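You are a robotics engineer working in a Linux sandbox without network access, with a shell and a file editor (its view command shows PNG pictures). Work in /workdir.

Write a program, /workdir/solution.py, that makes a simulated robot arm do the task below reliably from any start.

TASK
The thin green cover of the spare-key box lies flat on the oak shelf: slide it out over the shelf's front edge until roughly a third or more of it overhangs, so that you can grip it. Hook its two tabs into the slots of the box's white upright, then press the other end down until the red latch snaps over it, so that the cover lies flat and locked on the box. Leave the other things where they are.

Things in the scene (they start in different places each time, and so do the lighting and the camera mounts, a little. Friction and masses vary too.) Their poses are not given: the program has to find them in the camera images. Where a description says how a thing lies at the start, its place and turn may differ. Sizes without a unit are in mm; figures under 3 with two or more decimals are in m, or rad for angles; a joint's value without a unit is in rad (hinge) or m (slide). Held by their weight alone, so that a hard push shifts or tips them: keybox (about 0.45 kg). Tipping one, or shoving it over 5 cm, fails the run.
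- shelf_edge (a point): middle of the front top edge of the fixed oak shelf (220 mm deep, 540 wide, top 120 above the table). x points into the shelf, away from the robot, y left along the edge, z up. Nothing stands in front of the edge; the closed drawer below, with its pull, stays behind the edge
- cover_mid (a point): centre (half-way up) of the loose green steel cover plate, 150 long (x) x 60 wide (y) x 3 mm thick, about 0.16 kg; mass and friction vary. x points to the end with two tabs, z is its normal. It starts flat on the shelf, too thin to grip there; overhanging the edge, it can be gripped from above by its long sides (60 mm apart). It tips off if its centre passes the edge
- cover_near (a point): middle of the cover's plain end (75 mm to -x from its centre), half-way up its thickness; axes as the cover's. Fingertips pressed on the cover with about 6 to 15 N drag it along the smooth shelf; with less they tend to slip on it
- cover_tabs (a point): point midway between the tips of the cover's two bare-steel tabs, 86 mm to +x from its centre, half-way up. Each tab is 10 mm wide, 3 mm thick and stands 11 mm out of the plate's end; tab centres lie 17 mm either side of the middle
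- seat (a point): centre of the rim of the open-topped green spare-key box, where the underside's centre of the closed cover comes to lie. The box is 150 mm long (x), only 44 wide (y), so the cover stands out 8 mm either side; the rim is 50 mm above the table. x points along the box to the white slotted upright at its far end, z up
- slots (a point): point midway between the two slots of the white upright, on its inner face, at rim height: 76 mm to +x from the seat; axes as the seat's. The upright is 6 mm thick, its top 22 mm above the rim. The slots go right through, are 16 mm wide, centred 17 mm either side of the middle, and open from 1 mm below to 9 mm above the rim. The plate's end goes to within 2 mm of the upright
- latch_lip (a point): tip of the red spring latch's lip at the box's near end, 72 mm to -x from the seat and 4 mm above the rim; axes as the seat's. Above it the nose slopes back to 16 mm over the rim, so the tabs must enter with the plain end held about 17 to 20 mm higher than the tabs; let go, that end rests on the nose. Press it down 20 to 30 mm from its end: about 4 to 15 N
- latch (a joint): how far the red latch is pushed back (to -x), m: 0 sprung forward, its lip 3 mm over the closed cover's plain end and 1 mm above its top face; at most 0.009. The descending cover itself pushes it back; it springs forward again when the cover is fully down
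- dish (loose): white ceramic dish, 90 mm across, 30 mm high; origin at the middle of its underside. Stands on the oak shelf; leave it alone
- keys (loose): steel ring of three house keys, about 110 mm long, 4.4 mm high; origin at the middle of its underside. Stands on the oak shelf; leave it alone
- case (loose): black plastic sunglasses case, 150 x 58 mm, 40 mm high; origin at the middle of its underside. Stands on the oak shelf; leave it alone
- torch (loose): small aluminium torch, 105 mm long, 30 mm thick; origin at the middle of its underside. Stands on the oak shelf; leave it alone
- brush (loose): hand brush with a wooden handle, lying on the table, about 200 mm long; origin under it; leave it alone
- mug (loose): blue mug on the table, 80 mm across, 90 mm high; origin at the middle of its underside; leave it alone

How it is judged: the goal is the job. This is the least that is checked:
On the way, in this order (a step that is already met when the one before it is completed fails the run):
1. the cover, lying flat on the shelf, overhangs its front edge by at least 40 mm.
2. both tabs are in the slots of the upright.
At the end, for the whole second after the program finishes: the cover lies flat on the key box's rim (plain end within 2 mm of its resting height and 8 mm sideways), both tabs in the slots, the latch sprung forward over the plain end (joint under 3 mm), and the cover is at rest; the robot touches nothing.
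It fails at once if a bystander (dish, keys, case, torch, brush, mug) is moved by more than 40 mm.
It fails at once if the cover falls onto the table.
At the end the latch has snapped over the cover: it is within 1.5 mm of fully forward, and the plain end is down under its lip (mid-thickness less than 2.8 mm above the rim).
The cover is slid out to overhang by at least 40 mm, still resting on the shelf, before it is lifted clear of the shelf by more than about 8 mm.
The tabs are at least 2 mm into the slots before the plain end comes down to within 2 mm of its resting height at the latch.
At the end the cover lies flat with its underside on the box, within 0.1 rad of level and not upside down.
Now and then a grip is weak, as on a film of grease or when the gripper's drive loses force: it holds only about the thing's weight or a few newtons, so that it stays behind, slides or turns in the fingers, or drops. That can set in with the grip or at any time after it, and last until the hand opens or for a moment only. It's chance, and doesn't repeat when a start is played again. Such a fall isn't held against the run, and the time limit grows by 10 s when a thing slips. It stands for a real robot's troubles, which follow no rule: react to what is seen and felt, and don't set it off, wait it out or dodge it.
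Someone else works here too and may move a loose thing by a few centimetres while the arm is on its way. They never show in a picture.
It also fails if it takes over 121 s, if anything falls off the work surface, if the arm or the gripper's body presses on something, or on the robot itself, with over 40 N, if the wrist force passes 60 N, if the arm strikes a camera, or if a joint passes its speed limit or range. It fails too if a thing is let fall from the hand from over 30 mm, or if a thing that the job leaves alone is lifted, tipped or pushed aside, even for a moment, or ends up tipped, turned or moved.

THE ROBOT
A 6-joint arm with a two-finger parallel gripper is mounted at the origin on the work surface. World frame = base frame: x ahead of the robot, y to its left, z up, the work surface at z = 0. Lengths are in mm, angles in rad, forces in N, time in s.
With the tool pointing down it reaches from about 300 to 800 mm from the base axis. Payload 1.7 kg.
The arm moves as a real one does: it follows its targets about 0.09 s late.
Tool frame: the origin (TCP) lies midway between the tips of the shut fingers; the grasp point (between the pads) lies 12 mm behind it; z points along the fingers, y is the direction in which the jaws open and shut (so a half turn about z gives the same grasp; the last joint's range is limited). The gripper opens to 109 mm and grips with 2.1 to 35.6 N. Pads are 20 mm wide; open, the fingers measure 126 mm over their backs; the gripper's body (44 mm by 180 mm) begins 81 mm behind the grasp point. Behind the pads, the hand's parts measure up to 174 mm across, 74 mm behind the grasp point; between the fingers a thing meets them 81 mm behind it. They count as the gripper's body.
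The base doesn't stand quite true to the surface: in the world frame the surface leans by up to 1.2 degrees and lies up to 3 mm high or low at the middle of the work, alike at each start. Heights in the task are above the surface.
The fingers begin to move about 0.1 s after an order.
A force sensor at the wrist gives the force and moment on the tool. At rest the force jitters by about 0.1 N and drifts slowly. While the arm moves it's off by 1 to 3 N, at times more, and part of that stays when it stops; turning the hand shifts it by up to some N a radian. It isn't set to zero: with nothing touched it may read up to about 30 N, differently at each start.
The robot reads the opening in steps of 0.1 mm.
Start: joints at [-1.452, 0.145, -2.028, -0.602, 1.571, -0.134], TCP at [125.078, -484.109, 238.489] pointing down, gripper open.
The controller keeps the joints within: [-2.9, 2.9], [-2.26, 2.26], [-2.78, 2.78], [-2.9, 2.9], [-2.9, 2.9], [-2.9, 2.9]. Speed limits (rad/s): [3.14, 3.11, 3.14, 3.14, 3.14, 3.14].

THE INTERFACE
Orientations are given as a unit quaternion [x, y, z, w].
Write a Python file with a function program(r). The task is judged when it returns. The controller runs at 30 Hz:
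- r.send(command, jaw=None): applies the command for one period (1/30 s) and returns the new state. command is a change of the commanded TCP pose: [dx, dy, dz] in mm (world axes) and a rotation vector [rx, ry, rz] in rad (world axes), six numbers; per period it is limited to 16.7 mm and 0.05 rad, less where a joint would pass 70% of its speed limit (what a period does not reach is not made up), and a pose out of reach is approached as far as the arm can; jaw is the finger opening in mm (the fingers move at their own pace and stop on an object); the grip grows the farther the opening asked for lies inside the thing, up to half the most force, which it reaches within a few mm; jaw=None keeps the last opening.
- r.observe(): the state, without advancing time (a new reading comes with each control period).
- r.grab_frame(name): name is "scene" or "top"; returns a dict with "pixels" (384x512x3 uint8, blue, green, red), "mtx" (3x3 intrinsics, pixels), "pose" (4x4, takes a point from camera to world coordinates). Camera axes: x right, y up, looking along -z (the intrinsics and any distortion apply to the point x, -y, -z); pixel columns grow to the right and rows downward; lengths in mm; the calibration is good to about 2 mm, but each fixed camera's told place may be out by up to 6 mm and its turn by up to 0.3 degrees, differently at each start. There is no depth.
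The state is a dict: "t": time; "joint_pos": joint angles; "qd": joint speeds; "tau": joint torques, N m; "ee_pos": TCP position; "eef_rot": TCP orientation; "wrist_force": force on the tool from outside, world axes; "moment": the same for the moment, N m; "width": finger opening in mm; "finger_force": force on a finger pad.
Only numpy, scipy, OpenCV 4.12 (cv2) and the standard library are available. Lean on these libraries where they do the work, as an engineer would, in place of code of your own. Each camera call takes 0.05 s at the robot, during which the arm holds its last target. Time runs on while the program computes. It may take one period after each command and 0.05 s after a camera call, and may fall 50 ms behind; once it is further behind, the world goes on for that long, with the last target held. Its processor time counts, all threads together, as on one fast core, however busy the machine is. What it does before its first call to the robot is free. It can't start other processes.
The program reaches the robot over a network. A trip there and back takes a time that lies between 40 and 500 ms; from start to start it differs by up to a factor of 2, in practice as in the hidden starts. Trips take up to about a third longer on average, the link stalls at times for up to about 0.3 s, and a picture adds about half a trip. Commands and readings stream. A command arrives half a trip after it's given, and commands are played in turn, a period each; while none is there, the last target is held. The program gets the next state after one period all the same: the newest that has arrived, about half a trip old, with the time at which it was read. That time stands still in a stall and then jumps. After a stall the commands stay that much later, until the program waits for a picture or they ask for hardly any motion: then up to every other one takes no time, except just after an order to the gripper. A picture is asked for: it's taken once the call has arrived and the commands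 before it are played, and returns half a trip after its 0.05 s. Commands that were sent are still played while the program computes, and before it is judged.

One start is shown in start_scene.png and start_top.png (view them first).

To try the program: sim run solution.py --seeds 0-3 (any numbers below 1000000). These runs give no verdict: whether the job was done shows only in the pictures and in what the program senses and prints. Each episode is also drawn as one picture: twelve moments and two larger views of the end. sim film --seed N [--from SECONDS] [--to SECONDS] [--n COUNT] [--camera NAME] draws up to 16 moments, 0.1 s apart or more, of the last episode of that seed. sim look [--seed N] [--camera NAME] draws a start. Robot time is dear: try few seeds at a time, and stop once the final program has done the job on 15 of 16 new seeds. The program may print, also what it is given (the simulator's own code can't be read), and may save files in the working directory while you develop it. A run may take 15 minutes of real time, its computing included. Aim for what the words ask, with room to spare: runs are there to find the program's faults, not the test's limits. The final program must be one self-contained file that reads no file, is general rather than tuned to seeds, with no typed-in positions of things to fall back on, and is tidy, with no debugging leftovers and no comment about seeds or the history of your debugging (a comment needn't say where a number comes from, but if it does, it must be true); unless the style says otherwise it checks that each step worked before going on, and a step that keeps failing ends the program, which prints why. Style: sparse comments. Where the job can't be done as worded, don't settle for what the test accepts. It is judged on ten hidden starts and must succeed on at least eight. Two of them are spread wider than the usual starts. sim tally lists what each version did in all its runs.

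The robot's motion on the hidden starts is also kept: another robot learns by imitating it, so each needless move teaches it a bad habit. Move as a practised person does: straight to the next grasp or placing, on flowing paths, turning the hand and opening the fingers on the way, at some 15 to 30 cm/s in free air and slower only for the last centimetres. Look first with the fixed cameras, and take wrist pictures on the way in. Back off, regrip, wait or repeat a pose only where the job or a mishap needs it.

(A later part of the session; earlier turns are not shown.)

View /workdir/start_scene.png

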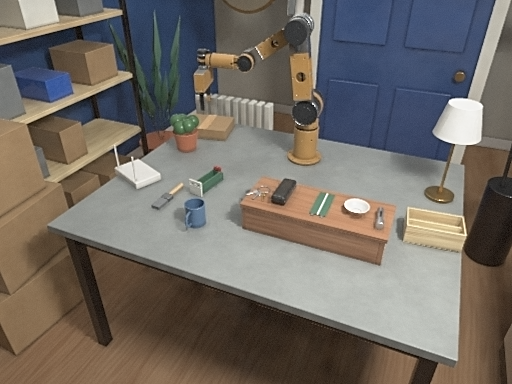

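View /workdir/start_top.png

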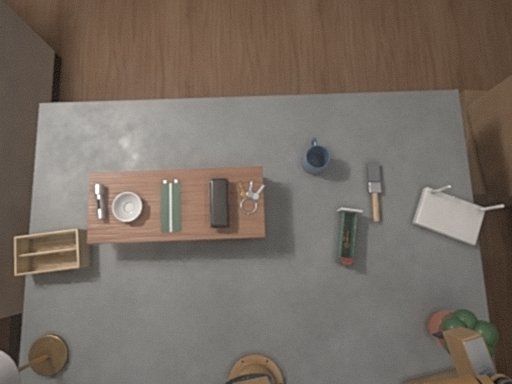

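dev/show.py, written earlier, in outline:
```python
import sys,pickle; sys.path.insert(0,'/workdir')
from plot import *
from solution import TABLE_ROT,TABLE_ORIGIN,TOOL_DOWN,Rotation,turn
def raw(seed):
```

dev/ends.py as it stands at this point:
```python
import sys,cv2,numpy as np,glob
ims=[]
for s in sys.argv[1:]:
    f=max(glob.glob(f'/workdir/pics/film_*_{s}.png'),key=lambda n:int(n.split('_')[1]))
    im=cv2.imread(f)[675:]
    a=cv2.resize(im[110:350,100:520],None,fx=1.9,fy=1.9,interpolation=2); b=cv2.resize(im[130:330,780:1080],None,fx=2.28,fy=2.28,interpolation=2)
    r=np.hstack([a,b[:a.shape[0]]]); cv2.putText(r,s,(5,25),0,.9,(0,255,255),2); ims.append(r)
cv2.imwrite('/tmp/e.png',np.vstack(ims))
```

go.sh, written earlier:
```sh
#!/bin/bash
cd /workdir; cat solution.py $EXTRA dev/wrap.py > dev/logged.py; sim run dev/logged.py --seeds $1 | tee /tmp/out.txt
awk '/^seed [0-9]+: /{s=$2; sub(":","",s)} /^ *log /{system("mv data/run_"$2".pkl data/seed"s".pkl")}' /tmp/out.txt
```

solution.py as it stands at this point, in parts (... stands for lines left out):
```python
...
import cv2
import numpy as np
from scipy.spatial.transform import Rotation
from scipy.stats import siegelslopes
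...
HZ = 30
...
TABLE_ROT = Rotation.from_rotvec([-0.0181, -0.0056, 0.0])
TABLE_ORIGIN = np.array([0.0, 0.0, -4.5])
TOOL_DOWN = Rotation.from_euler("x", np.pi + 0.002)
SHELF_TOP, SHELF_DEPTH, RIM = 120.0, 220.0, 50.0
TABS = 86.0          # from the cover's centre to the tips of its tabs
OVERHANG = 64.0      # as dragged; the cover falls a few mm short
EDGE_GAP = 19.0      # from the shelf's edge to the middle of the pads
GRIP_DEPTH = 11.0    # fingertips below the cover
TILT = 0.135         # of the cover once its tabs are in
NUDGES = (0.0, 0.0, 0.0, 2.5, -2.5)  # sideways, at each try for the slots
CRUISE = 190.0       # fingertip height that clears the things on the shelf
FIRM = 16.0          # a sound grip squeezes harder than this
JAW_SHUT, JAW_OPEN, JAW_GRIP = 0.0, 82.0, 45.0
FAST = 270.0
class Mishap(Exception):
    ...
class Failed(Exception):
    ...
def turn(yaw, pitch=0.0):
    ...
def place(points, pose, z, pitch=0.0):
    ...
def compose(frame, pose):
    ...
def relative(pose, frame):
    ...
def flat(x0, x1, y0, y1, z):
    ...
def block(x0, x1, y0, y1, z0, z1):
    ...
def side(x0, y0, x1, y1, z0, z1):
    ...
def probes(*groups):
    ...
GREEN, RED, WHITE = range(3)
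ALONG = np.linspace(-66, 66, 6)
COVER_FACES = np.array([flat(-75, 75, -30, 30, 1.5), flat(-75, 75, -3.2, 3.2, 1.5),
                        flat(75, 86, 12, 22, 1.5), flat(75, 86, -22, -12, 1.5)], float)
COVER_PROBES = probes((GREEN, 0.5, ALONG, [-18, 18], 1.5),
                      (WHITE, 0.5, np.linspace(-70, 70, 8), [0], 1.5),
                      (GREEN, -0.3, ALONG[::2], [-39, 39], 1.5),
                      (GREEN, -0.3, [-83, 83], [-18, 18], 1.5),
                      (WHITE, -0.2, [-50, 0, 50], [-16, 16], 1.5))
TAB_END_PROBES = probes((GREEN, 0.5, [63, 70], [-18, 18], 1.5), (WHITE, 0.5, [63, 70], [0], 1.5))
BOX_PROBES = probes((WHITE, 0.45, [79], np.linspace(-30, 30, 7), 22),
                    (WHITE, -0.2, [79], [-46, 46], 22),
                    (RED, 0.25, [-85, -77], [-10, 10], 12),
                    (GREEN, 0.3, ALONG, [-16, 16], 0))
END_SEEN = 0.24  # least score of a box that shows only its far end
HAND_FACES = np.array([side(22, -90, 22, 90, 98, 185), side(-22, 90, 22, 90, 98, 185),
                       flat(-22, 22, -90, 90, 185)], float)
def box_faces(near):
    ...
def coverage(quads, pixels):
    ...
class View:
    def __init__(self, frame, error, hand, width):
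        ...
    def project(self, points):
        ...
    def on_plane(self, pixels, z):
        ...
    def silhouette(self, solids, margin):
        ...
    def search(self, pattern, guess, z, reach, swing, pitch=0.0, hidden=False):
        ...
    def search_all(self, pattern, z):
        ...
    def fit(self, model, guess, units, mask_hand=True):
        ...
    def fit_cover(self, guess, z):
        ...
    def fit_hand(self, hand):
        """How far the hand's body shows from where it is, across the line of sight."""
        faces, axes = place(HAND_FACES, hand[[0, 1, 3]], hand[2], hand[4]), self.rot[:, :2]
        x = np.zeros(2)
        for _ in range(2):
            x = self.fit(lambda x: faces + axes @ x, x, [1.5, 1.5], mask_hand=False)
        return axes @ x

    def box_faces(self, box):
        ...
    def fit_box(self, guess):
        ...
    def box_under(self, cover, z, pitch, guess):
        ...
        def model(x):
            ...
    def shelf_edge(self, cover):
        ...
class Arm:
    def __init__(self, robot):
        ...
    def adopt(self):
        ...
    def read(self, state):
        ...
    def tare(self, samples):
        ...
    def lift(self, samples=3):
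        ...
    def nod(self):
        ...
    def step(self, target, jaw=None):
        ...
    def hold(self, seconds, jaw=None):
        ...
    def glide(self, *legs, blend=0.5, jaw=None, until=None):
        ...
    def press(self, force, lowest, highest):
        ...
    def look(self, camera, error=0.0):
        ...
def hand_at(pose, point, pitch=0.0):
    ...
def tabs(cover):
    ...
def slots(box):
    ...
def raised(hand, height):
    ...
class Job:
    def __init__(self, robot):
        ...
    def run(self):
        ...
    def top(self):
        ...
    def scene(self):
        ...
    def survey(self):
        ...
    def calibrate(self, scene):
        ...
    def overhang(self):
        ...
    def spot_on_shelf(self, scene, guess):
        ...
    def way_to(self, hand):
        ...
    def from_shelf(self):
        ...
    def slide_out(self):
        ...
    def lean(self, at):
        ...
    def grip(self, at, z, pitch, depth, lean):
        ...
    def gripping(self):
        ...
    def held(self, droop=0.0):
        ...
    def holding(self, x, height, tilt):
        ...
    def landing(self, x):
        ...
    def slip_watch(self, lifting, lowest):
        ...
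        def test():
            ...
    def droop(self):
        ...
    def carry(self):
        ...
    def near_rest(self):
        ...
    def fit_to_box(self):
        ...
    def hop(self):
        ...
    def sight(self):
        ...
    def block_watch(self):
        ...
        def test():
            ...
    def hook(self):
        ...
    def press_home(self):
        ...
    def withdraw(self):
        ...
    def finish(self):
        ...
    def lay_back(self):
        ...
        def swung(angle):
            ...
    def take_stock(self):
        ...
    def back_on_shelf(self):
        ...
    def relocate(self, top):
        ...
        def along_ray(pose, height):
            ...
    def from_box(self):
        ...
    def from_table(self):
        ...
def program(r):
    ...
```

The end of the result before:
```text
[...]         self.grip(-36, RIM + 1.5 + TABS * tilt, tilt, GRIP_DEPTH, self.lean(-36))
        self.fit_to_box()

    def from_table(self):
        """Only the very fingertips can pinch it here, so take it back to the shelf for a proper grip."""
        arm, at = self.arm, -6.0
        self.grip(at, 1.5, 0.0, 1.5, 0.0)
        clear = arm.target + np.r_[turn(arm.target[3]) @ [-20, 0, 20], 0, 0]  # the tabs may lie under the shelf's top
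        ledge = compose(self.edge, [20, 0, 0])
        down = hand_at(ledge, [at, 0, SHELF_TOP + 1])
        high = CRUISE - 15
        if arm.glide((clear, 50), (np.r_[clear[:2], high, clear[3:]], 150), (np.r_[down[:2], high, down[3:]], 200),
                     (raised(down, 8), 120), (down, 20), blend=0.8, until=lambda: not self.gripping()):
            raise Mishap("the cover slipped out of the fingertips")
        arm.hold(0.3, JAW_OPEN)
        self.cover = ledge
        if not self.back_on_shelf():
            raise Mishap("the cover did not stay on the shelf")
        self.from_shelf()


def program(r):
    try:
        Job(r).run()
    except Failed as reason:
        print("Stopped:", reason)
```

```bash
cd /workdir/dev && python3 - <<'E'
from show import *
np.set_printoptions(precision=2,suppress=True,linewidth=200)
for s,depth in ((209,11),(9,7.5),(8,7.5)):
    d=load(s);t=d['t']
    end=np.flatnonzero(d['ff']>10)[-1]
    k0=np.flatnonzero((d['p'][:,2]>51.5-depth+13)&(np.arange(len(t))<end))[-1]
    F=d['H'].apply(d['Fw']-d['Fw'][k0-3:k0+1].mean(0));M=d['H'].apply(d['Mw']-d['Mw'][k0-3:k0+1].mean(0))
    print(s)
    for k in range(k0,end+6,1 if s==209 else 2): print('  %.2f z-seat %.1f'%(t[k],d['p'][k,2]-51.5+depth),F[k].round(1),M[k],round(d['ff'][k]))
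E
```

```text
209
  18.15 z-seat 13.5 [ 0.1 -0.2 -0.3] [-0.   -0.02  0.  ] 18
  18.17 z-seat 12.9 [-0.1 -0.  -0.4] [ 0.   -0.06 -0.  ] 18
  18.22 z-seat 11.2 [ 0.1  0.5 -0.2] [ 0.   -0.12  0.01] 18
  18.24 z-seat 10.4 [-0.2  0.6 -0.2] [ 0.01 -0.14  0.  ] 18
  18.27 z-seat 9.4 [0.1 0.5 0.1] [ 0.01 -0.15  0.01] 18
  18.31 z-seat 8.4 [-0.2  0.4  0.2] [ 0.02 -0.17  0.02] 18
  18.34 z-seat 7.7 [1.4 0.6 2. ] [ 0.04 -0.4   0.02] 18
  18.36 z-seat 7.4 [0.5 1.1 1.9] [ 0.1  -0.2   0.07] 18
  18.41 z-seat 6.4 [0.3 1.  2.3] [ 0.12 -0.12  0.08] 18
  18.44 z-seat 5.8 [0.1 1.2 2. ] [ 0.11 -0.11  0.06] 18
  18.48 z-seat 5.1 [1.1 1.1 2.5] [ 0.08 -0.35  0.04] 18
  18.49 z-seat 5.0 [1.5 1.3 2.7] [ 0.09 -0.41  0.04] 18
  18.52 z-seat 4.6 [2.5 1.1 1.9] [ 0.07 -0.47  0.03] 18
  18.55 z-seat 3.8 [1.5 0.3 1.6] [ 0.03 -0.38  0.01] 18
  18.61 z-seat 2.3 [1.7 0.6 1.4] [ 0.02 -0.42  0.01] 18
  18.64 z-seat 1.4 [1.7 0.8 1.9] [ 0.03 -0.44  0.01] 18
  18.68 z-seat 0.6 [0.8 0.3 1.5] [-0.02 -0.27  0.02] 18
  18.71 z-seat 0.5 [-1.1  2.6 10.5] [ 0.41 -0.12  0.1 ] 18
  18.74 z-seat 0.5 [-0.2  2.3  8.9] [ 0.41 -0.23  0.11] 18
  18.78 z-seat 0.5 [-0.5  2.2  9. ] [ 0.43 -0.22  0.1 ] 18
  18.81 z-seat 0.5 [-0.3  2.3  8.5] [ 0.43 -0.23  0.1 ] 18
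  18.84 z-seat 0.5 [-0.1  2.3  7.8] [ 0.4  -0.25  0.1 ] 18
  18.88 z-seat 0.5 [0.5 1.8 6.8] [ 0.32 -0.32  0.08] 18
  18.92 z-seat 0.5 [0.5 1.8 6.7] [ 0.31 -0.3   0.08] 18
  18.95 z-seat 0.5 [0.3 2.  6.8] [ 0.3  -0.31  0.08] 18
  18.98 z-seat 0.5 [0.4 1.7 6.6] [ 0.3  -0.3   0.08] 18
  19.01 z-seat 0.5 [0.3 1.7 6.7] [ 0.29 -0.31  0.08] 18
  19.04 z-seat 0.5 [0.5 1.6 6.7] [ 0.3  -0.31  0.07] 18
  19.07 z-seat 0.5 [0.4 1.7 6.6] [ 0.3  -0.3   0.08] 18
  19.12 z-seat 0.5 [0.4 1.8 6.5] [ 0.3  -0.3   0.08] 18
  19.14 z-seat 0.5 [0.5 1.8 6.4] [ 0.29 -0.3   0.07] 18
  19.18 z-seat 0.5 [0.4 1.6 6.6] [ 0.29 -0.31  0.08] 18
  19.20 z-seat 0.5 [0.4 1.6 6.6] [ 0.29 -0.31  0.08] 18
  19.25 z-seat 0.5 [0.3 1.7 6.6] [ 0.29 -0.31  0.08] 18
  19.27 z-seat 0.5 [-0.2  2.1  7.7] [ 0.37 -0.22  0.09] 18
  19.31 z-seat 0.5 [-0.9  2.1  7.7] [ 0.39 -0.11  0.08] 18
  19.35 z-seat 0.4 [1.  0.8 2.3] [ 0.03 -0.2   0.01] 0
  19.38 z-seat 0.1 [0.4 0.7 1.1] [ 0.02 -0.12  0.01] 0
  19.42 z-seat -0.4 [0.7 1.  0.9] [ 0.03 -0.1   0.  ] 0
  19.45 z-seat -0.7 [0.5 0.8 1. ] [ 0.01 -0.11 -0.01] 0
  19.48 z-seat -0.9 [0.4 0.9 1.4] [ 0.02 -0.12 -0.01] 0
9
  19.91 z-seat 13.4 [-0.2 -0.2 -0.2] [ 0.01 -0.04 -0.01] 18
  19.98 z-seat 10.9 [-0.1  0.4  0.4] [ 0.01 -0.11 -0.01] 18
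  20.03 z-seat 9.3 [0.4 0.2 0.1] [ 0.03 -0.13  0.  ] 18
  20.12 z-seat 7.3 [1.  0.4 2. ] [ 0.06 -0.22  0.06] 18
  20.18 z-seat 6.1 [2.  0.5 2.5] [ 0.02 -0.36  0.04] 18
  20.25 z-seat 5.0 [ 1.4 -0.   2.7] [ 0.   -0.4   0.02] 18
  20.32 z-seat 3.9 [2.1 0.  2. ] [-0.04 -0.43  0.01] 18
  20.38 z-seat 2.3 [1.2 0.1 1.7] [-0.05 -0.36  0.  ] 18
  20.45 z-seat 0.9 [ 1.5 -0.   2. ] [-0.05 -0.39  0.01] 18
  20.52 z-seat -0.4 [-0.8  1.8  8. ] [ 0.3  -0.05  0.04] 18
  20.58 z-seat -0.4 [-0.6  1.8  9.2] [ 0.33 -0.08  0.09] 18
  20.65 z-seat -0.4 [-0.3  1.7  8.2] [ 0.34 -0.08  0.08] 18
  20.71 z-seat -0.4 [-0.1  1.   7.2] [ 0.22 -0.13  0.07] 18
  20.77 z-seat -0.4 [-0.1  1.1  6.9] [ 0.21 -0.1   0.06] 18
  20.85 z-seat -0.4 [-0.1  1.   6.9] [ 0.2  -0.1   0.06] 18
  20.92 z-seat -0.4 [-0.2  0.9  6.9] [ 0.21 -0.1   0.06] 18
  20.98 z-seat -0.4 [-0.1  1.2  6.7] [ 0.23 -0.08  0.06] 18
  21.05 z-seat -0.4 [-0.8  1.5  8.2] [0.35 0.01 0.07] 18
  21.10 z-seat -0.4 [-1.8  2.3 10. ] [0.53 0.17 0.11] 18
  21.19 z-seat -1.0 [0.4 0.  0.6] [ 0.02 -0.06 -0.  ] 0
  21.25 z-seat -1.4 [0.1 0.2 0.5] [ 0.03 -0.05  0.  ] 0
8
  19.99 z-seat 13.3 [ 0.2  0.4 -0.5] [ 0.03 -0.06  0.01] 18
  20.05 z-seat 11.3 [ 0.1  0.4 -0.1] [ 0.   -0.09  0.01] 18
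  20.12 z-seat 9.2 [0.5 0.  0.5] [ 0.   -0.09  0.01] 18
  20.19 z-seat 7.0 [ 1.2 -0.1  1.4] [ 0.02 -0.24  0.02] 18
  20.26 z-seat 5.8 [-0.6  0.7  2.8] [0.17 0.1  0.07] 18
  20.32 z-seat 4.7 [-0.7  0.4  3.5] [0.21 0.14 0.08] 18
  20.39 z-seat 3.8 [0.9 0.5 3.2] [ 0.26 -0.23  0.09] 18
  20.45 z-seat 2.8 [1.4 0.7 1.5] [ 0.15 -0.39  0.06] 18
  20.52 z-seat 1.1 [1.5 0.4 1.4] [ 0.12 -0.42  0.05] 18
  20.59 z-seat -0.4 [ 0.9 -0.3  0.9] [ 0.01 -0.23  0.04] 18
  20.66 z-seat -0.6 [-0.8  2.   7.6] [ 0.37 -0.03  0.11] 18
  20.73 z-seat -0.6 [-0.5  1.9  7.1] [ 0.37 -0.05  0.11] 18
  20.78 z-seat -0.6 [0.3 1.5 5.5] [ 0.3  -0.15  0.09] 18
  20.86 z-seat -0.6 [0.7 1.3 5.3] [ 0.24 -0.24  0.08] 18
  20.93 z-seat -0.6 [1.6 0.9 4.9] [ 0.16 -0.42  0.06] 18
  20.98 z-seat -0.6 [1.8 0.1 4.9] [ 0.08 -0.47  0.03] 18
  21.06 z-seat -0.6 [1.7 1.3 5.8] [ 0.22 -0.49  0.05] 18
  21.12 z-seat -0.6 [0.7 2.  7.7] [ 0.43 -0.35  0.08] 18
  21.18 z-seat -0.7 [-1.6  2.7 11.2] [0.61 0.06 0.11] 18
  21.27 z-seat -1.5 [ 0.6 -0.5  1.1] [ 0.01 -0.07  0.01] 0
  21.32 z-seat -2.2 [0.3 0.  0.9] [ 0.02 -0.06  0.01] 0
```

```bash
cd /workdir && sim run solution.py --seeds 300-305 | grep -v drawn && python3 dev/ends.py 300 301 302 && cp /tmp/e.png /tmp/e1.png && python3 dev/ends.py 303 304 305
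```

View /tmp/e1.png

View /tmp/e.png

```text
seed 300: ran (22.17 s, 0.33 s of it while the program computed)
  peaks (forces smoothed over 0.04 s; joint_speed as a share of its limit): {'wrist_N': 15.75, 'joint_speed': 0.28}; upsets: ['keybox was moved 15 mm at 13.2 s']
  printed:
    The cover is latched on the box.
seed 301: ran (23.17 s, 0.19 s of it while the program computed)
  peaks (forces smoothed over 0.04 s; joint_speed as a share of its limit): {'wrist_N': 17.01, 'joint_speed': 0.35}; upsets: ['keybox was moved 23 mm at 13.1 s']
  printed:
    The cover is latched on the box.
seed 302: ran (23.93 s, 0.33 s of it while the program computed)
  peaks (forces smoothed over 0.04 s; joint_speed as a share of its limit): {'wrist_N': 17.25, 'joint_speed': 0.25}; upsets: ['keybox was moved 35 mm at 13.7 s']
  printed:
    The cover is latched on the box.
seed 303: ran (22.62 s, 0.27 s of it while the program computed)
  peaks (forces smoothed over 0.04 s; joint_speed as a share of its limit): {'wrist_N': 16.3, 'joint_speed': 0.3}
  printed:
    The cover is latched on the box.
seed 304: ran (21.7 s, 0.14 s of it while the program computed)
  peaks (forces smoothed over 0.04 s; joint_speed as a share of its limit): {'wrist_N': 17.39, 'joint_speed': 0.31}
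  printed:
    The cover is latched on the box.
seed 305: ran (72.08 s, 0.07 s of it while the program computed)
  peaks (forces smoothed over 0.04 s; joint_speed as a share of its limit): {'wrist_N': 16.22, 'joint_speed': 0.26}; upsets: ['keybox was moved 32 mm at 2.0 s']
  printed:
    11.7 s: the cover is slipping in the fingers
    20.4 s: the cover is slipping in the fingers
    35.3 s: the cover is slipping in the fingers
    50.3 s: the cover is slipping in the fingers
    65.4 s: the cover is slipping in the fingers
    Stopped: too many mishaps, the last: the cover is slipping in the fingers
6 run
```

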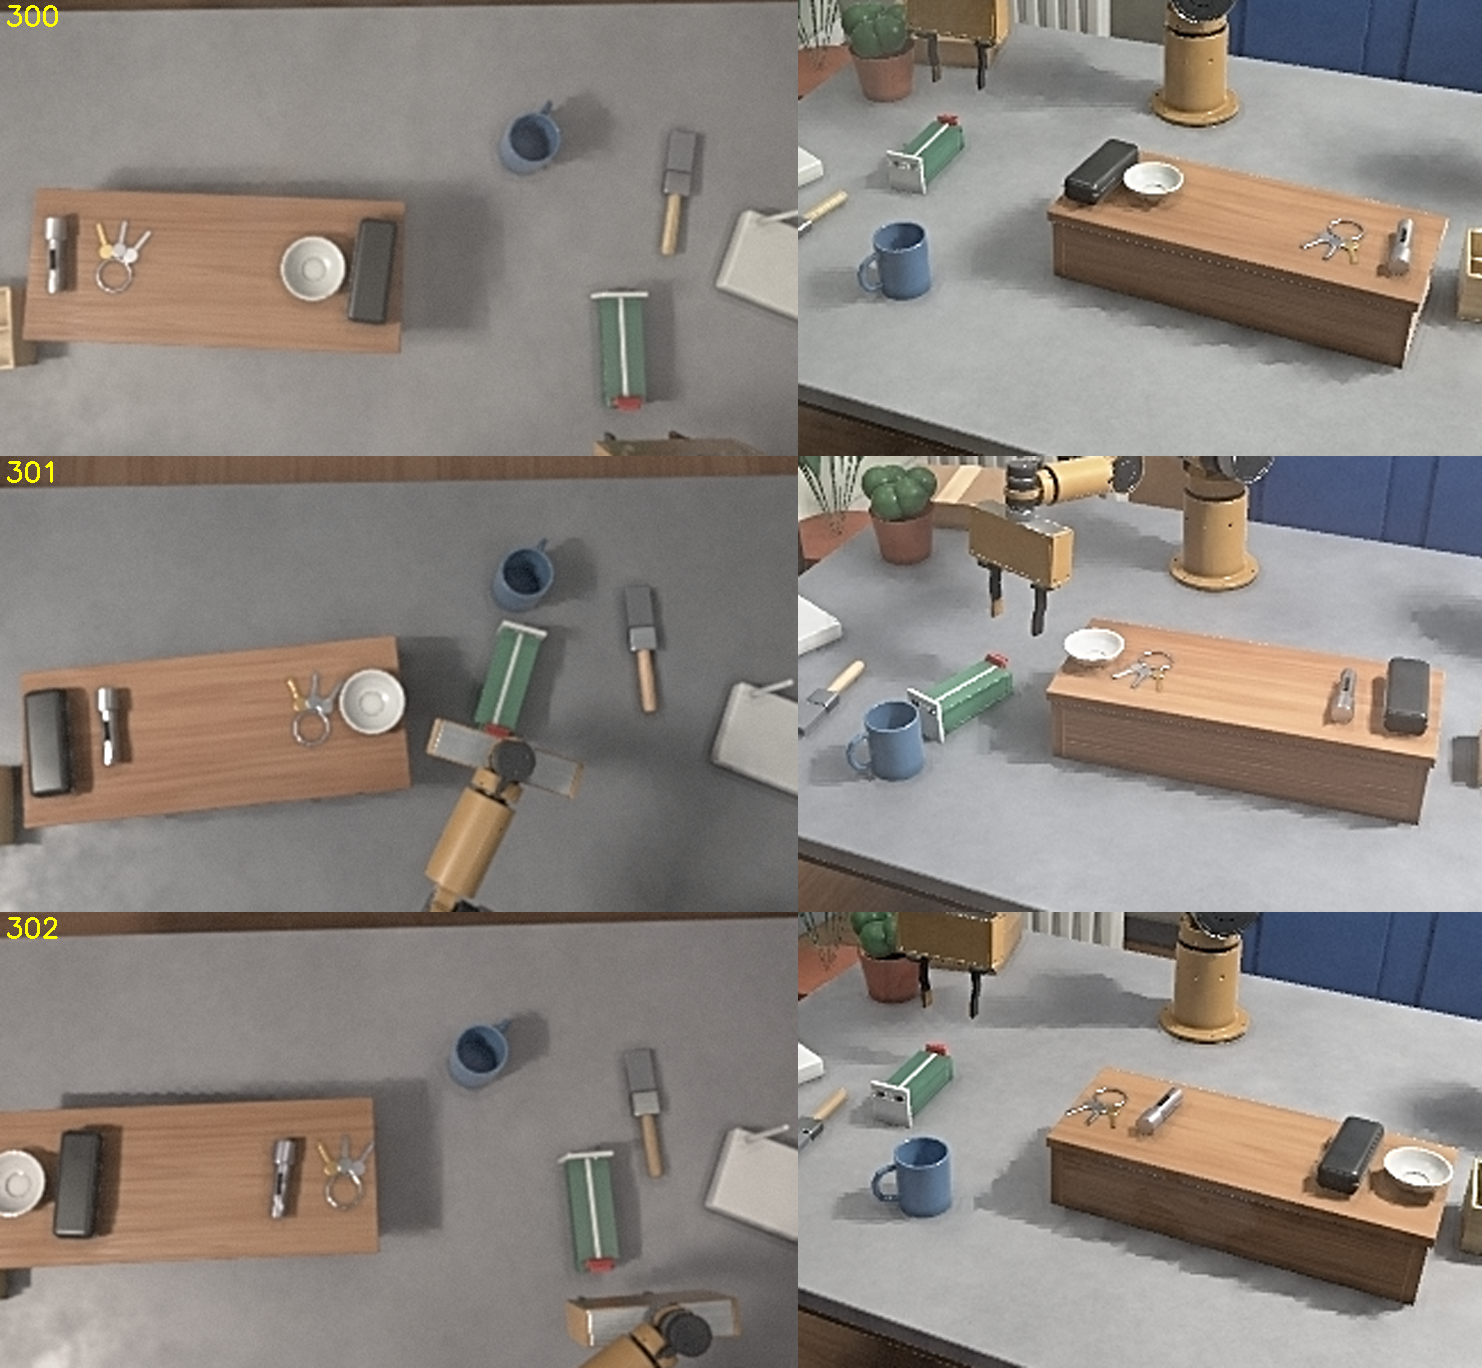

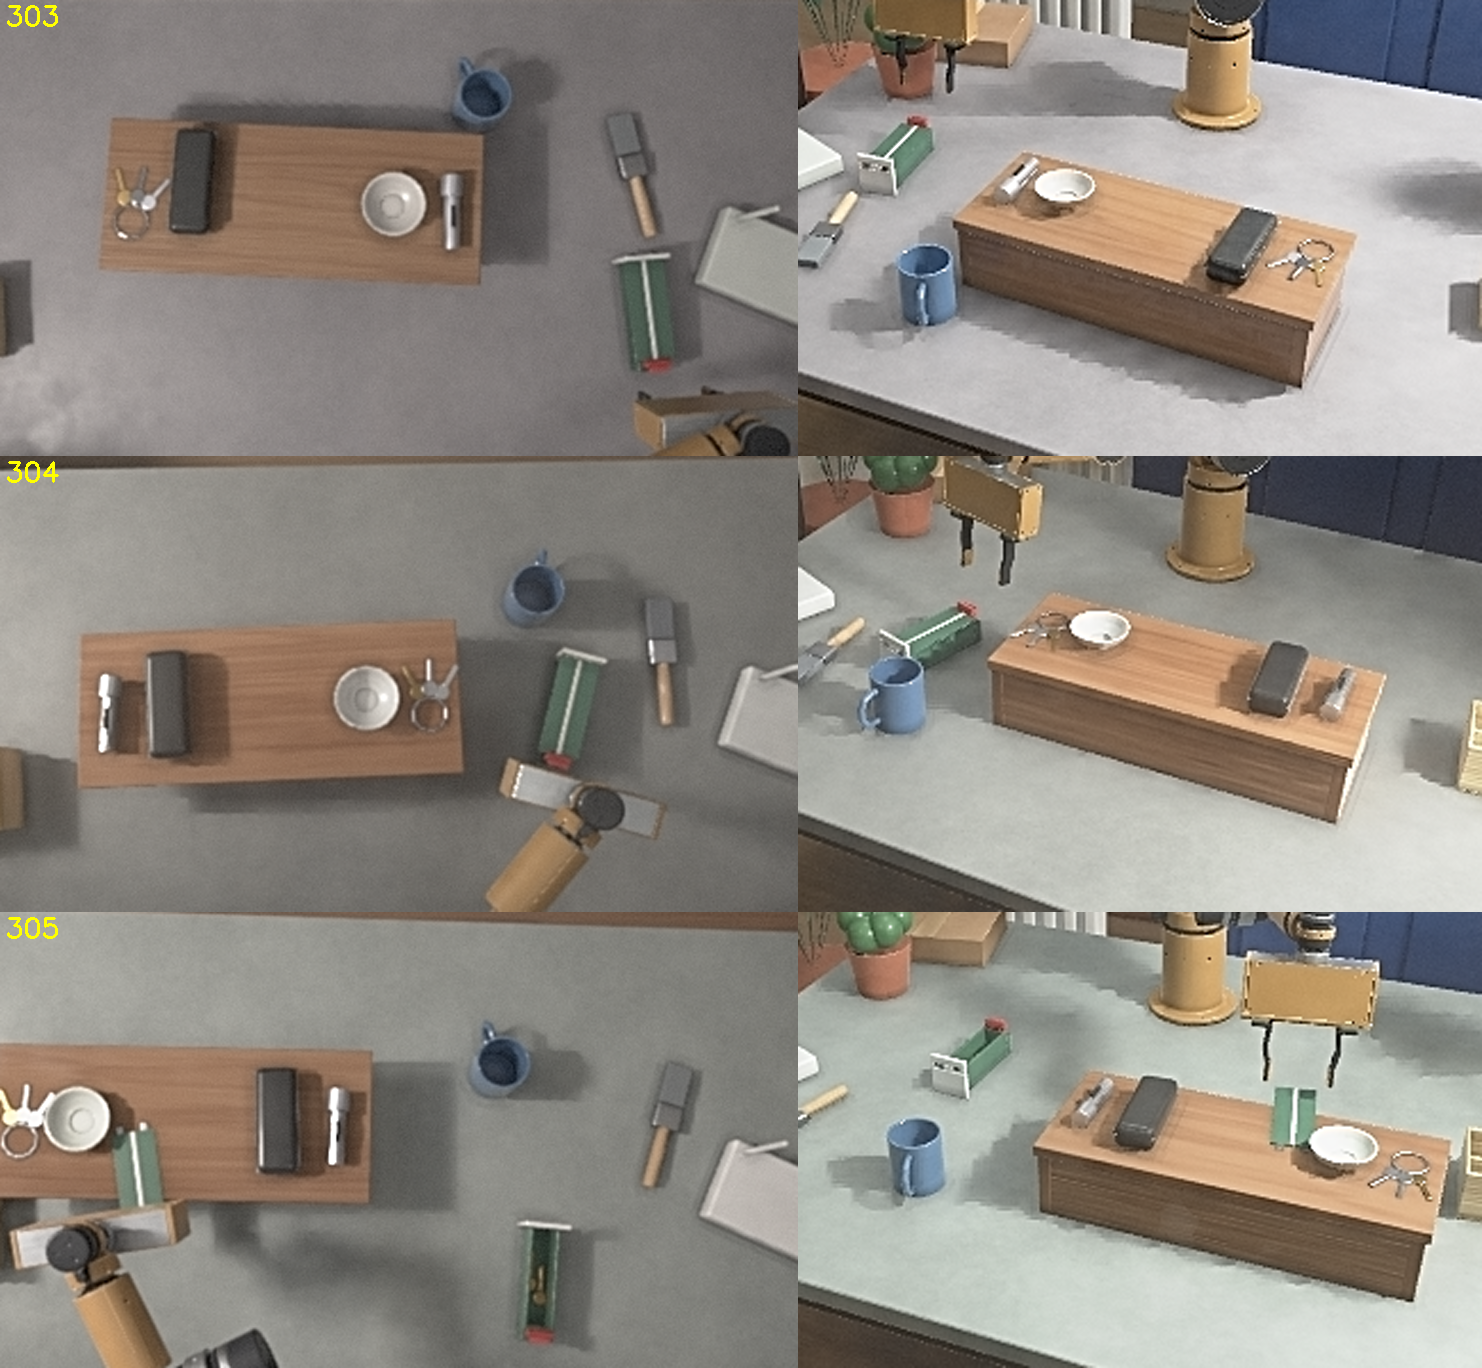

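```bash
cd /workdir && cat > dev/short.py <<'E'

_take = Job.take_stock
def _limited(self):
    if self.arm.time > 25: raise Failed("debug limit")
    return _take(self)
Job.take_stock = _limited
E
EXTRA=dev/short.py dev/go.sh 305; cd dev; python3 show.py 305 9 22
```

View /tmp/p.png

View /tmp/a.png

```text
seed 305: ran (36.65 s, 0.09 s of it while the program computed)
  peaks (forces smoothed over 0.04 s; joint_speed as a share of its limit): {'wrist_N': 15.33, 'joint_speed': 0.26}; upsets: ['keybox was moved 32 mm at 2.0 s']
  printed:
    log 63335425
    survey [568.358 269.302  -0.049] [ 392.977 -296.95    -0.071] [477.886 260.711   0.01 ] [-0.279 -6.145  2.252]
    calib [-0.193 -0.295  0.   ]
    shelf look 5.3 0.86 [ 0.564 -0.238  0.01 ] -16.10245705886753
    drag 12.095271158700925 -0.04958141729283587 4.710234642819407
    shelf look 8.2 0.83 [ 5.648 -1.582  0.101] 58.35211028596372
    grip 10.2 -39.9021795364488 60.606 17.26432139170356 [-0.502  0.306 -0.558  0.001  0.001]
    droop 11.5 0.35000000000000003 0.894800828024745
    11.5 s: the cover is slipping in the fingers
    shelf look 16.9 0.96 [0.705 8.639 0.019] 58.52539564525333
    grip 18.9 -40.552564314333125 60.858000000000004 17.433199896477163 [-0.262  0.384  0.057  0.001 -0.   ]
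    droop 20.3 1.55 0.8574181847895185
    20.3 s: the cover is slipping in the fingers
    shelf look 31.8 0.94 [3.377 8.539 0.013] 56.19453653435043
    grip 33.9 -43.480340814083355 60.732 17.481660274788737 [-0.263  0.371  0.061  0.    -0.   ]
    droop 35.2 1.6 0.8808549543532233
    35.2 s: the cover is slipping in the fingers
    Stopped: debug limit
seed 305 drawn, picture: /workdir/pics/film_68_305.png
1 run
```

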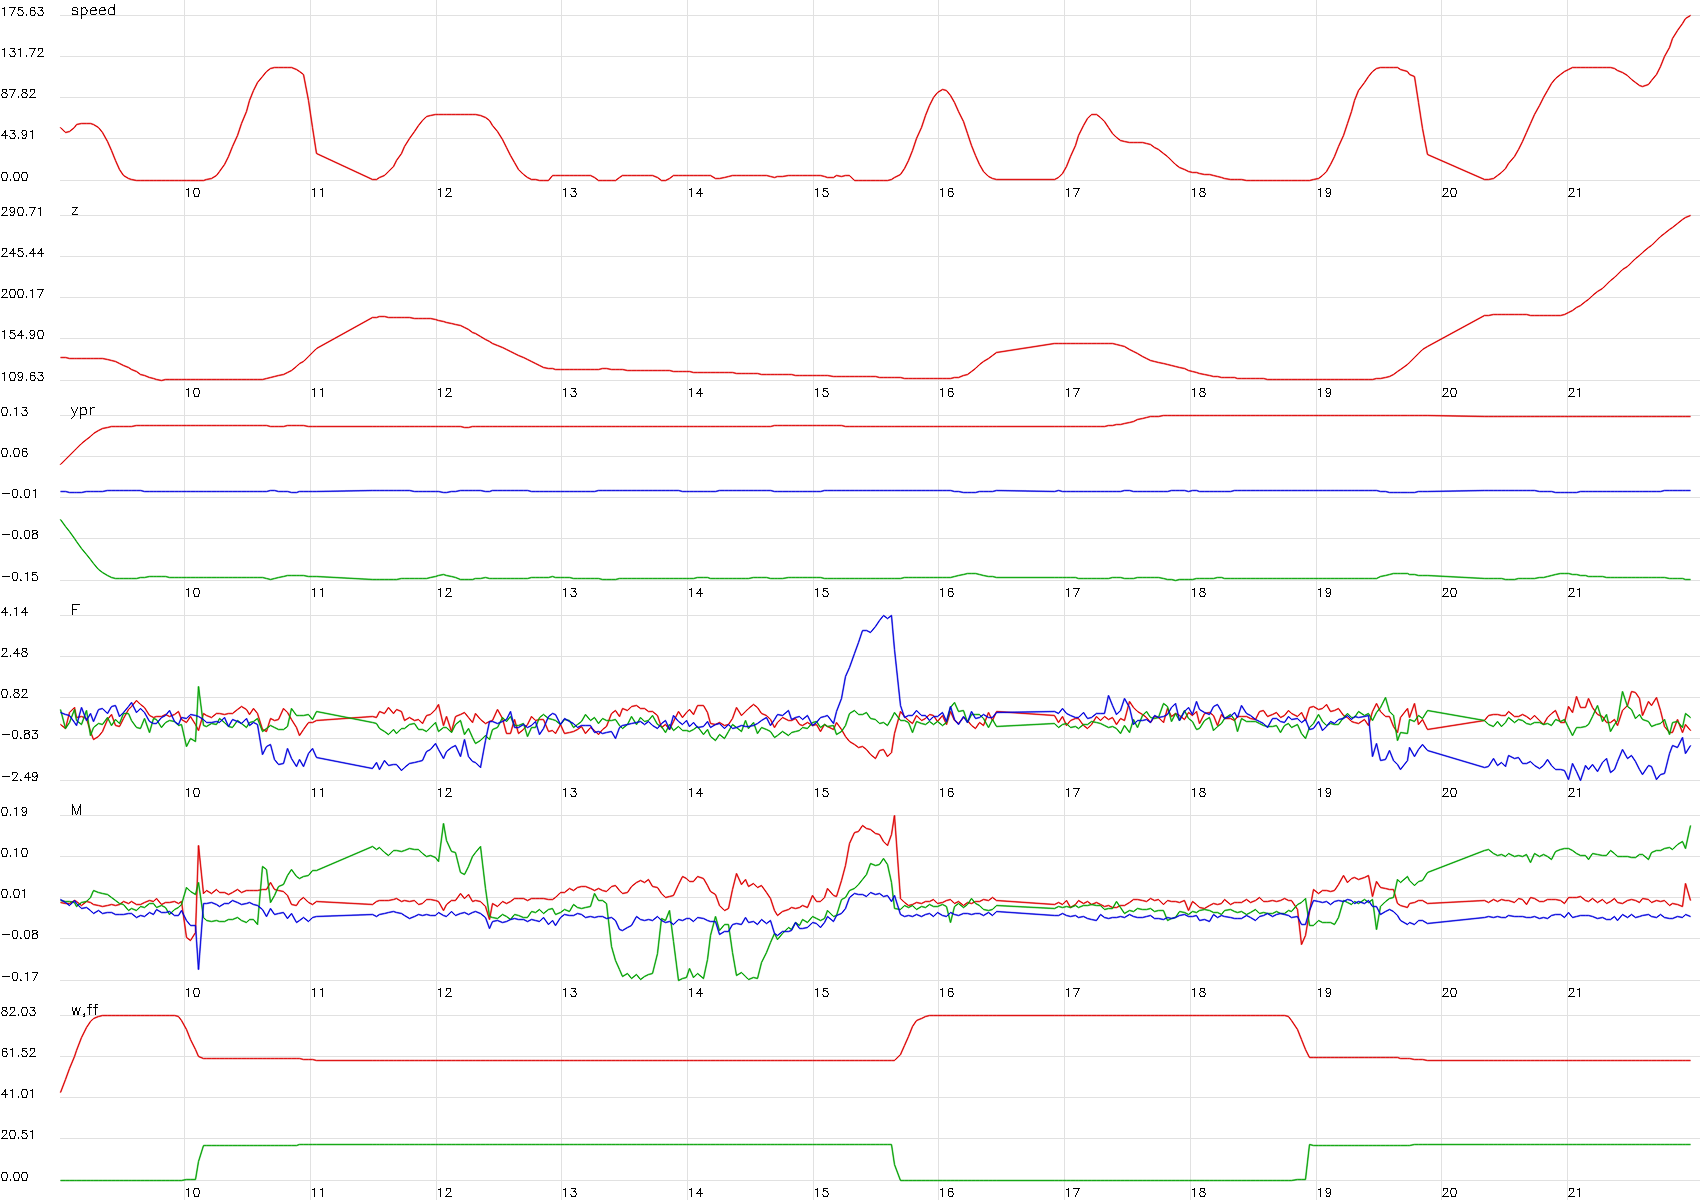

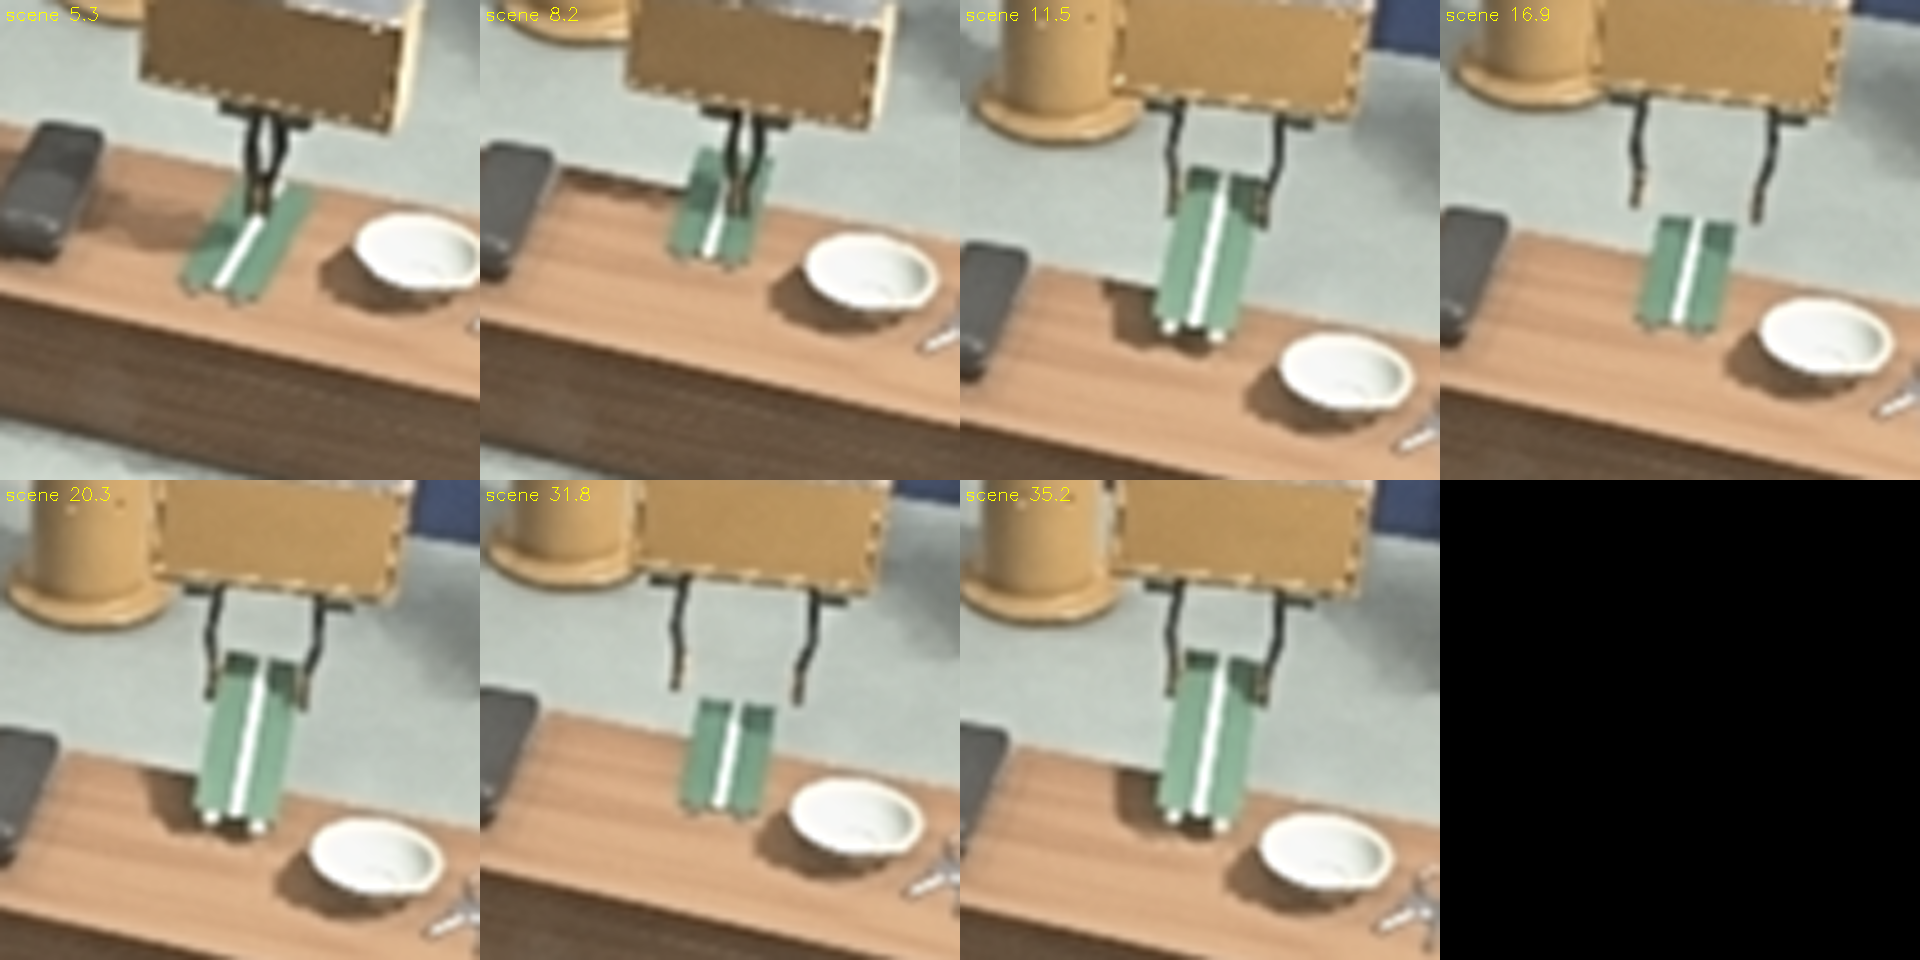

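```bash
cd /workdir/dev && cp ../data/seed305.pkl ../data/seed1305.pkl; cat > cal2.py <<'E'
from show import raw
import sys,numpy as np,cv2,importlib
sys.path.insert(0,'/workdir/dev')
import debug_solution as D
from debug_solution import *
np.set_printoptions(precision=2,suppress=True,linewidth=200)
class R:
    def __init__(s,L): s.f=list(L['f']); s.st=s.f[0][2]
    def observe(s): return s.st
    def grab_frame(s,n):
        m,f,s.st=s.f.pop(0); assert m==n; return f
def job(seed):
    j=Job(R(raw(seed))); 
    import io,contextlib
    with contextlib.redirect_stdout(io.StringIO()): j.survey()
    return j,j.scene()
if __name__=='__main__':
  ims=[]
  for seed in [1305,209,10,11,9,8,7,6,5,3,2,12]:
    j,v=job(seed);h=j.arm.pose
    sh=v.fit_hand(h);print(seed,j.scene_error,'shift(cam)',sh@v.rot[:,:2])
    c=v.project(h[:3]+[0,0,100]);k=5
    im=cv2.resize(cv2.getRectSubPix(v.image,(80,80),tuple(c)),None,fx=k,fy=k,interpolation=2).clip(0,255).astype('u1')
    for col,s in(((255,0,0),0*sh),((0,0,255),sh)):
        for q in place(HAND_FACES,h[[0,1,3]],h[2],h[4]):
            cv2.polylines(im,[((v.project(q+s)-c+40)*k).astype('i4')],True,col)
    cv2.putText(im,str(seed),(5,20),0,.6,(0,255,255));ims.append(im)
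  cv2.imwrite('/tmp/a.png',np.vstack([np.hstack(ims[i:i+4]) for i in(0,4,8)]))
E
python3 cal2.py
```

View /tmp/a.png

```text
1305 [-0.28 -6.14  2.25] shift(cam) [-0.24  0.16]
209 [-4.99  7.59  4.25] shift(cam) [-4.37  2.27]
10 [ 0.3   7.35 -3.34] shift(cam) [2.32 0.95]
11 [ 2.31 -6.4  -0.75] shift(cam) [3.13 4.37]
9 [-2.58  3.14  2.59] shift(cam) [-0.24 -4.04]
8 [ 3.05  1.13 -4.91] shift(cam) [-2.41  1.23]
7 [-4.9   7.57  4.36] shift(cam) [-0.78  0.91]
6 [ 3.19 -2.2  -3.59] shift(cam) [0.97 2.64]
5 [-0.81 -6.72  4.06] shift(cam) [ 0.38 -0.85]
3 [ 1.11  1.72 -2.17] shift(cam) [-3.03  0.98]
2 [-1.76  6.06  0.24] shift(cam) [-0.7  -1.91]
12 [ 3.48 -1.81 -4.2 ] shift(cam) [5.11 0.63]
```

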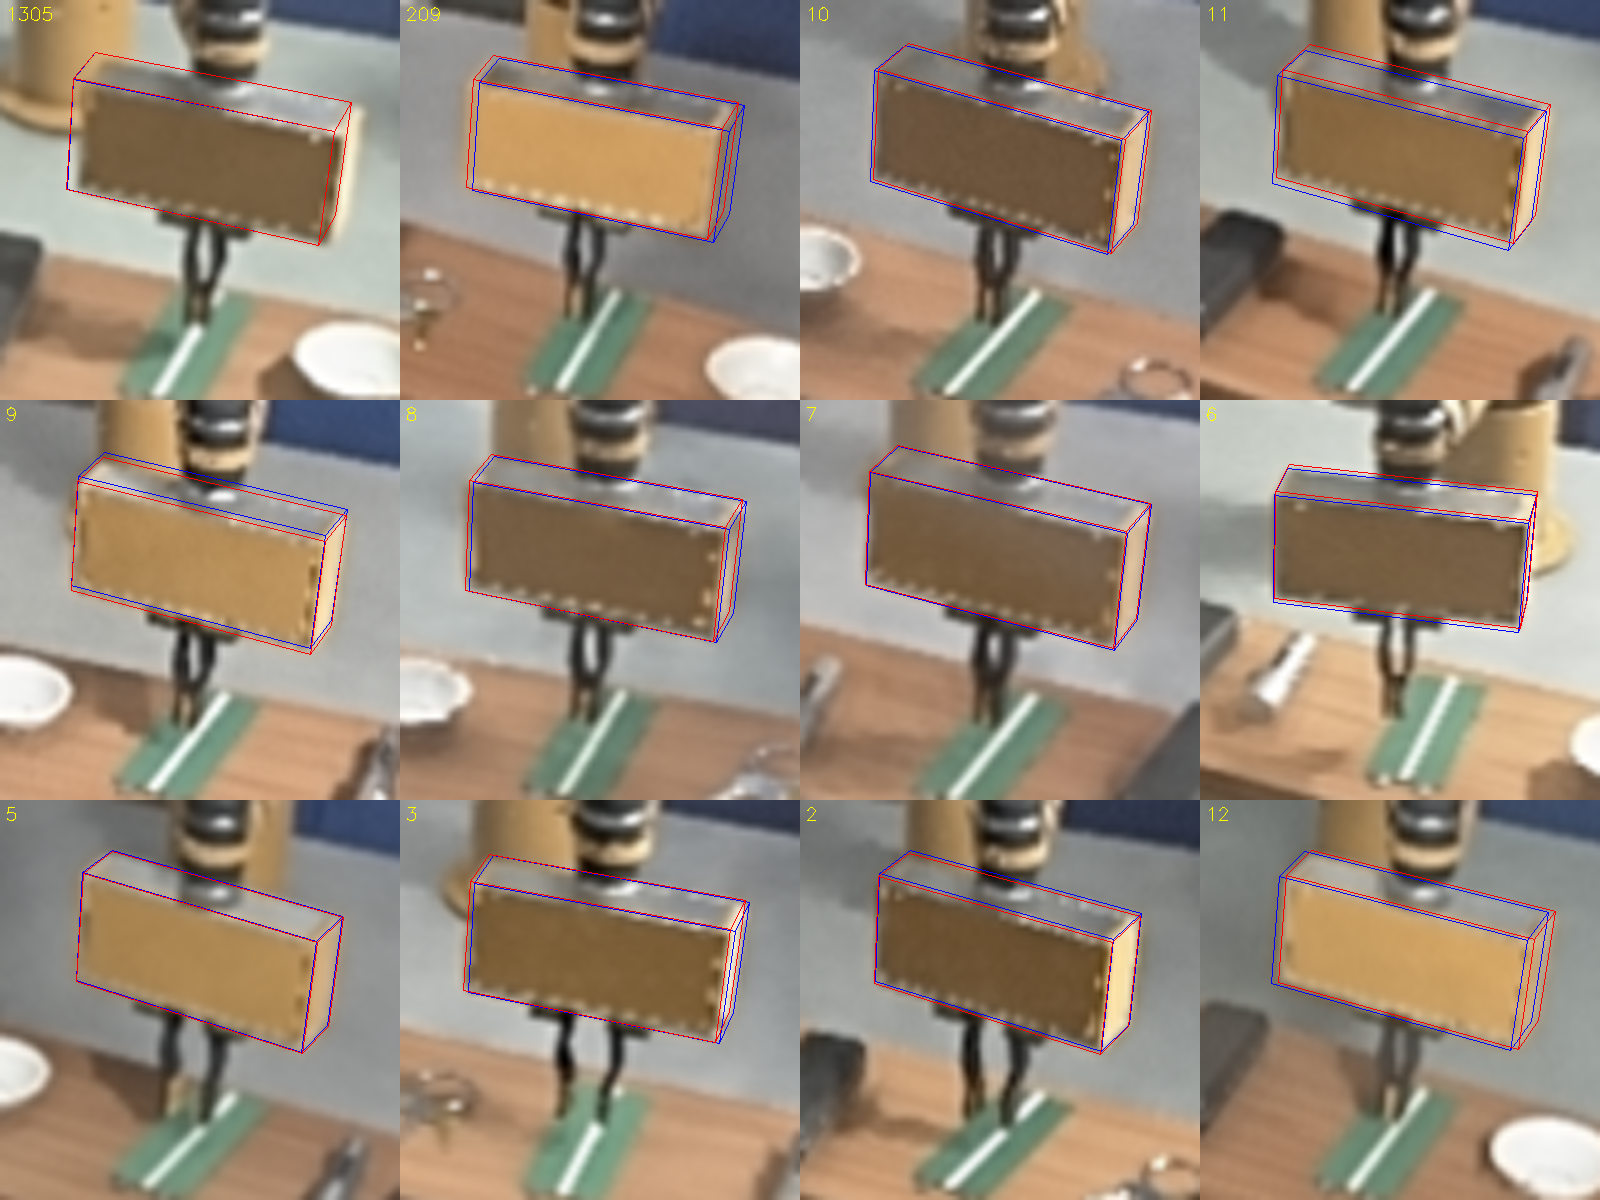

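```bash
cd /workdir/dev && python3 - <<'E'
s=open('debug_solution.py').read()
def rep(a,b):
    global s
    assert s.count(a)==1,a
    s=s.replace(a,b)
rep("""        x = np.zeros(2)
        for _ in range(2):
""","""        front = [[22, y, z] for y in np.linspace(-87, 87, 30) for z in np.linspace(101, 182, 14)]
        shifts = np.mgrid[-18:19:2, -18:19:2].reshape(2, -1).T
        points = place(front, hand[[0, 1, 3]], hand[2], hand[4]) + (shifts @ axes.T)[:, None]
        colours = cv2.remap(self.image, self.project(points).astype("f4"), None, cv2.INTER_LINEAR)
        x = shifts[(colours - 0.6 * colours.mean(2, keepdims=True)).var(1).sum(1).argmin()]  # where the front is plainest
        for _ in range(2):
""")
open('debug_solution.py','w').write(s)
E
cat > cal3.py <<'E'
from cal2 import *
import time,solution as OLD
rng=np.random.default_rng(0)
for seed in [1305,209,10,11,9,8,7,6,5,3,2,12,1,0]:
    try: j,v=job(seed)
    except Exception as e: print(seed,e);continue
    h=j.arm.pose;eye=v.eye.copy();A=v.rot[:,:2];t=time.process_time();ref=v.fit_hand(h);t=time.process_time()-t;new=[];old=[]
    for k in range(24):
        off=A@rng.uniform(-13,13,2);v.eye=eye-ref+off
        new.append(np.linalg.norm(v.fit_hand(h)-off));old.append(np.linalg.norm(OLD.View.fit_hand(v,h)-off))
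    print(seed,ref@A,'%.3fs'%t,'new max %.1f'%max(new),'old bad',(np.array(old)>2).sum())
E
python3 cal3.py
```

```text
1305 [ 7.7  -1.43] 0.143s new max 0.0 old bad 7
209 [-4.37  2.3 ] 0.142s new max 0.0 old bad 0
10 [2.32 0.95] 0.143s new max 0.0 old bad 6
11 [3.13 4.37] 0.147s new max 0.0 old bad 7
9 [-0.24 -4.03] 0.130s new max 0.0 old bad 7
8 [-2.41  1.24] 0.129s new max 0.0 old bad 0
7 [-0.78  0.91] 0.144s new max 0.0 old bad 3
6 [0.96 2.64] 0.158s new max 0.0 old bad 0
5 [ 0.38 -0.85] 0.144s new max 0.0 old bad 0
3 [-3.03  0.99] 0.172s new max 0.0 old bad 7
2 [-0.7  -1.92] 0.159s new max 0.0 old bad 1
12 [5.11 0.62] 0.160s new max 0.0 old bad 0
1 [11.    2.19] 0.129s new max 0.0 old bad 0
0 [-0.03 -2.63] 0.128s new max 0.0 old bad 0
```

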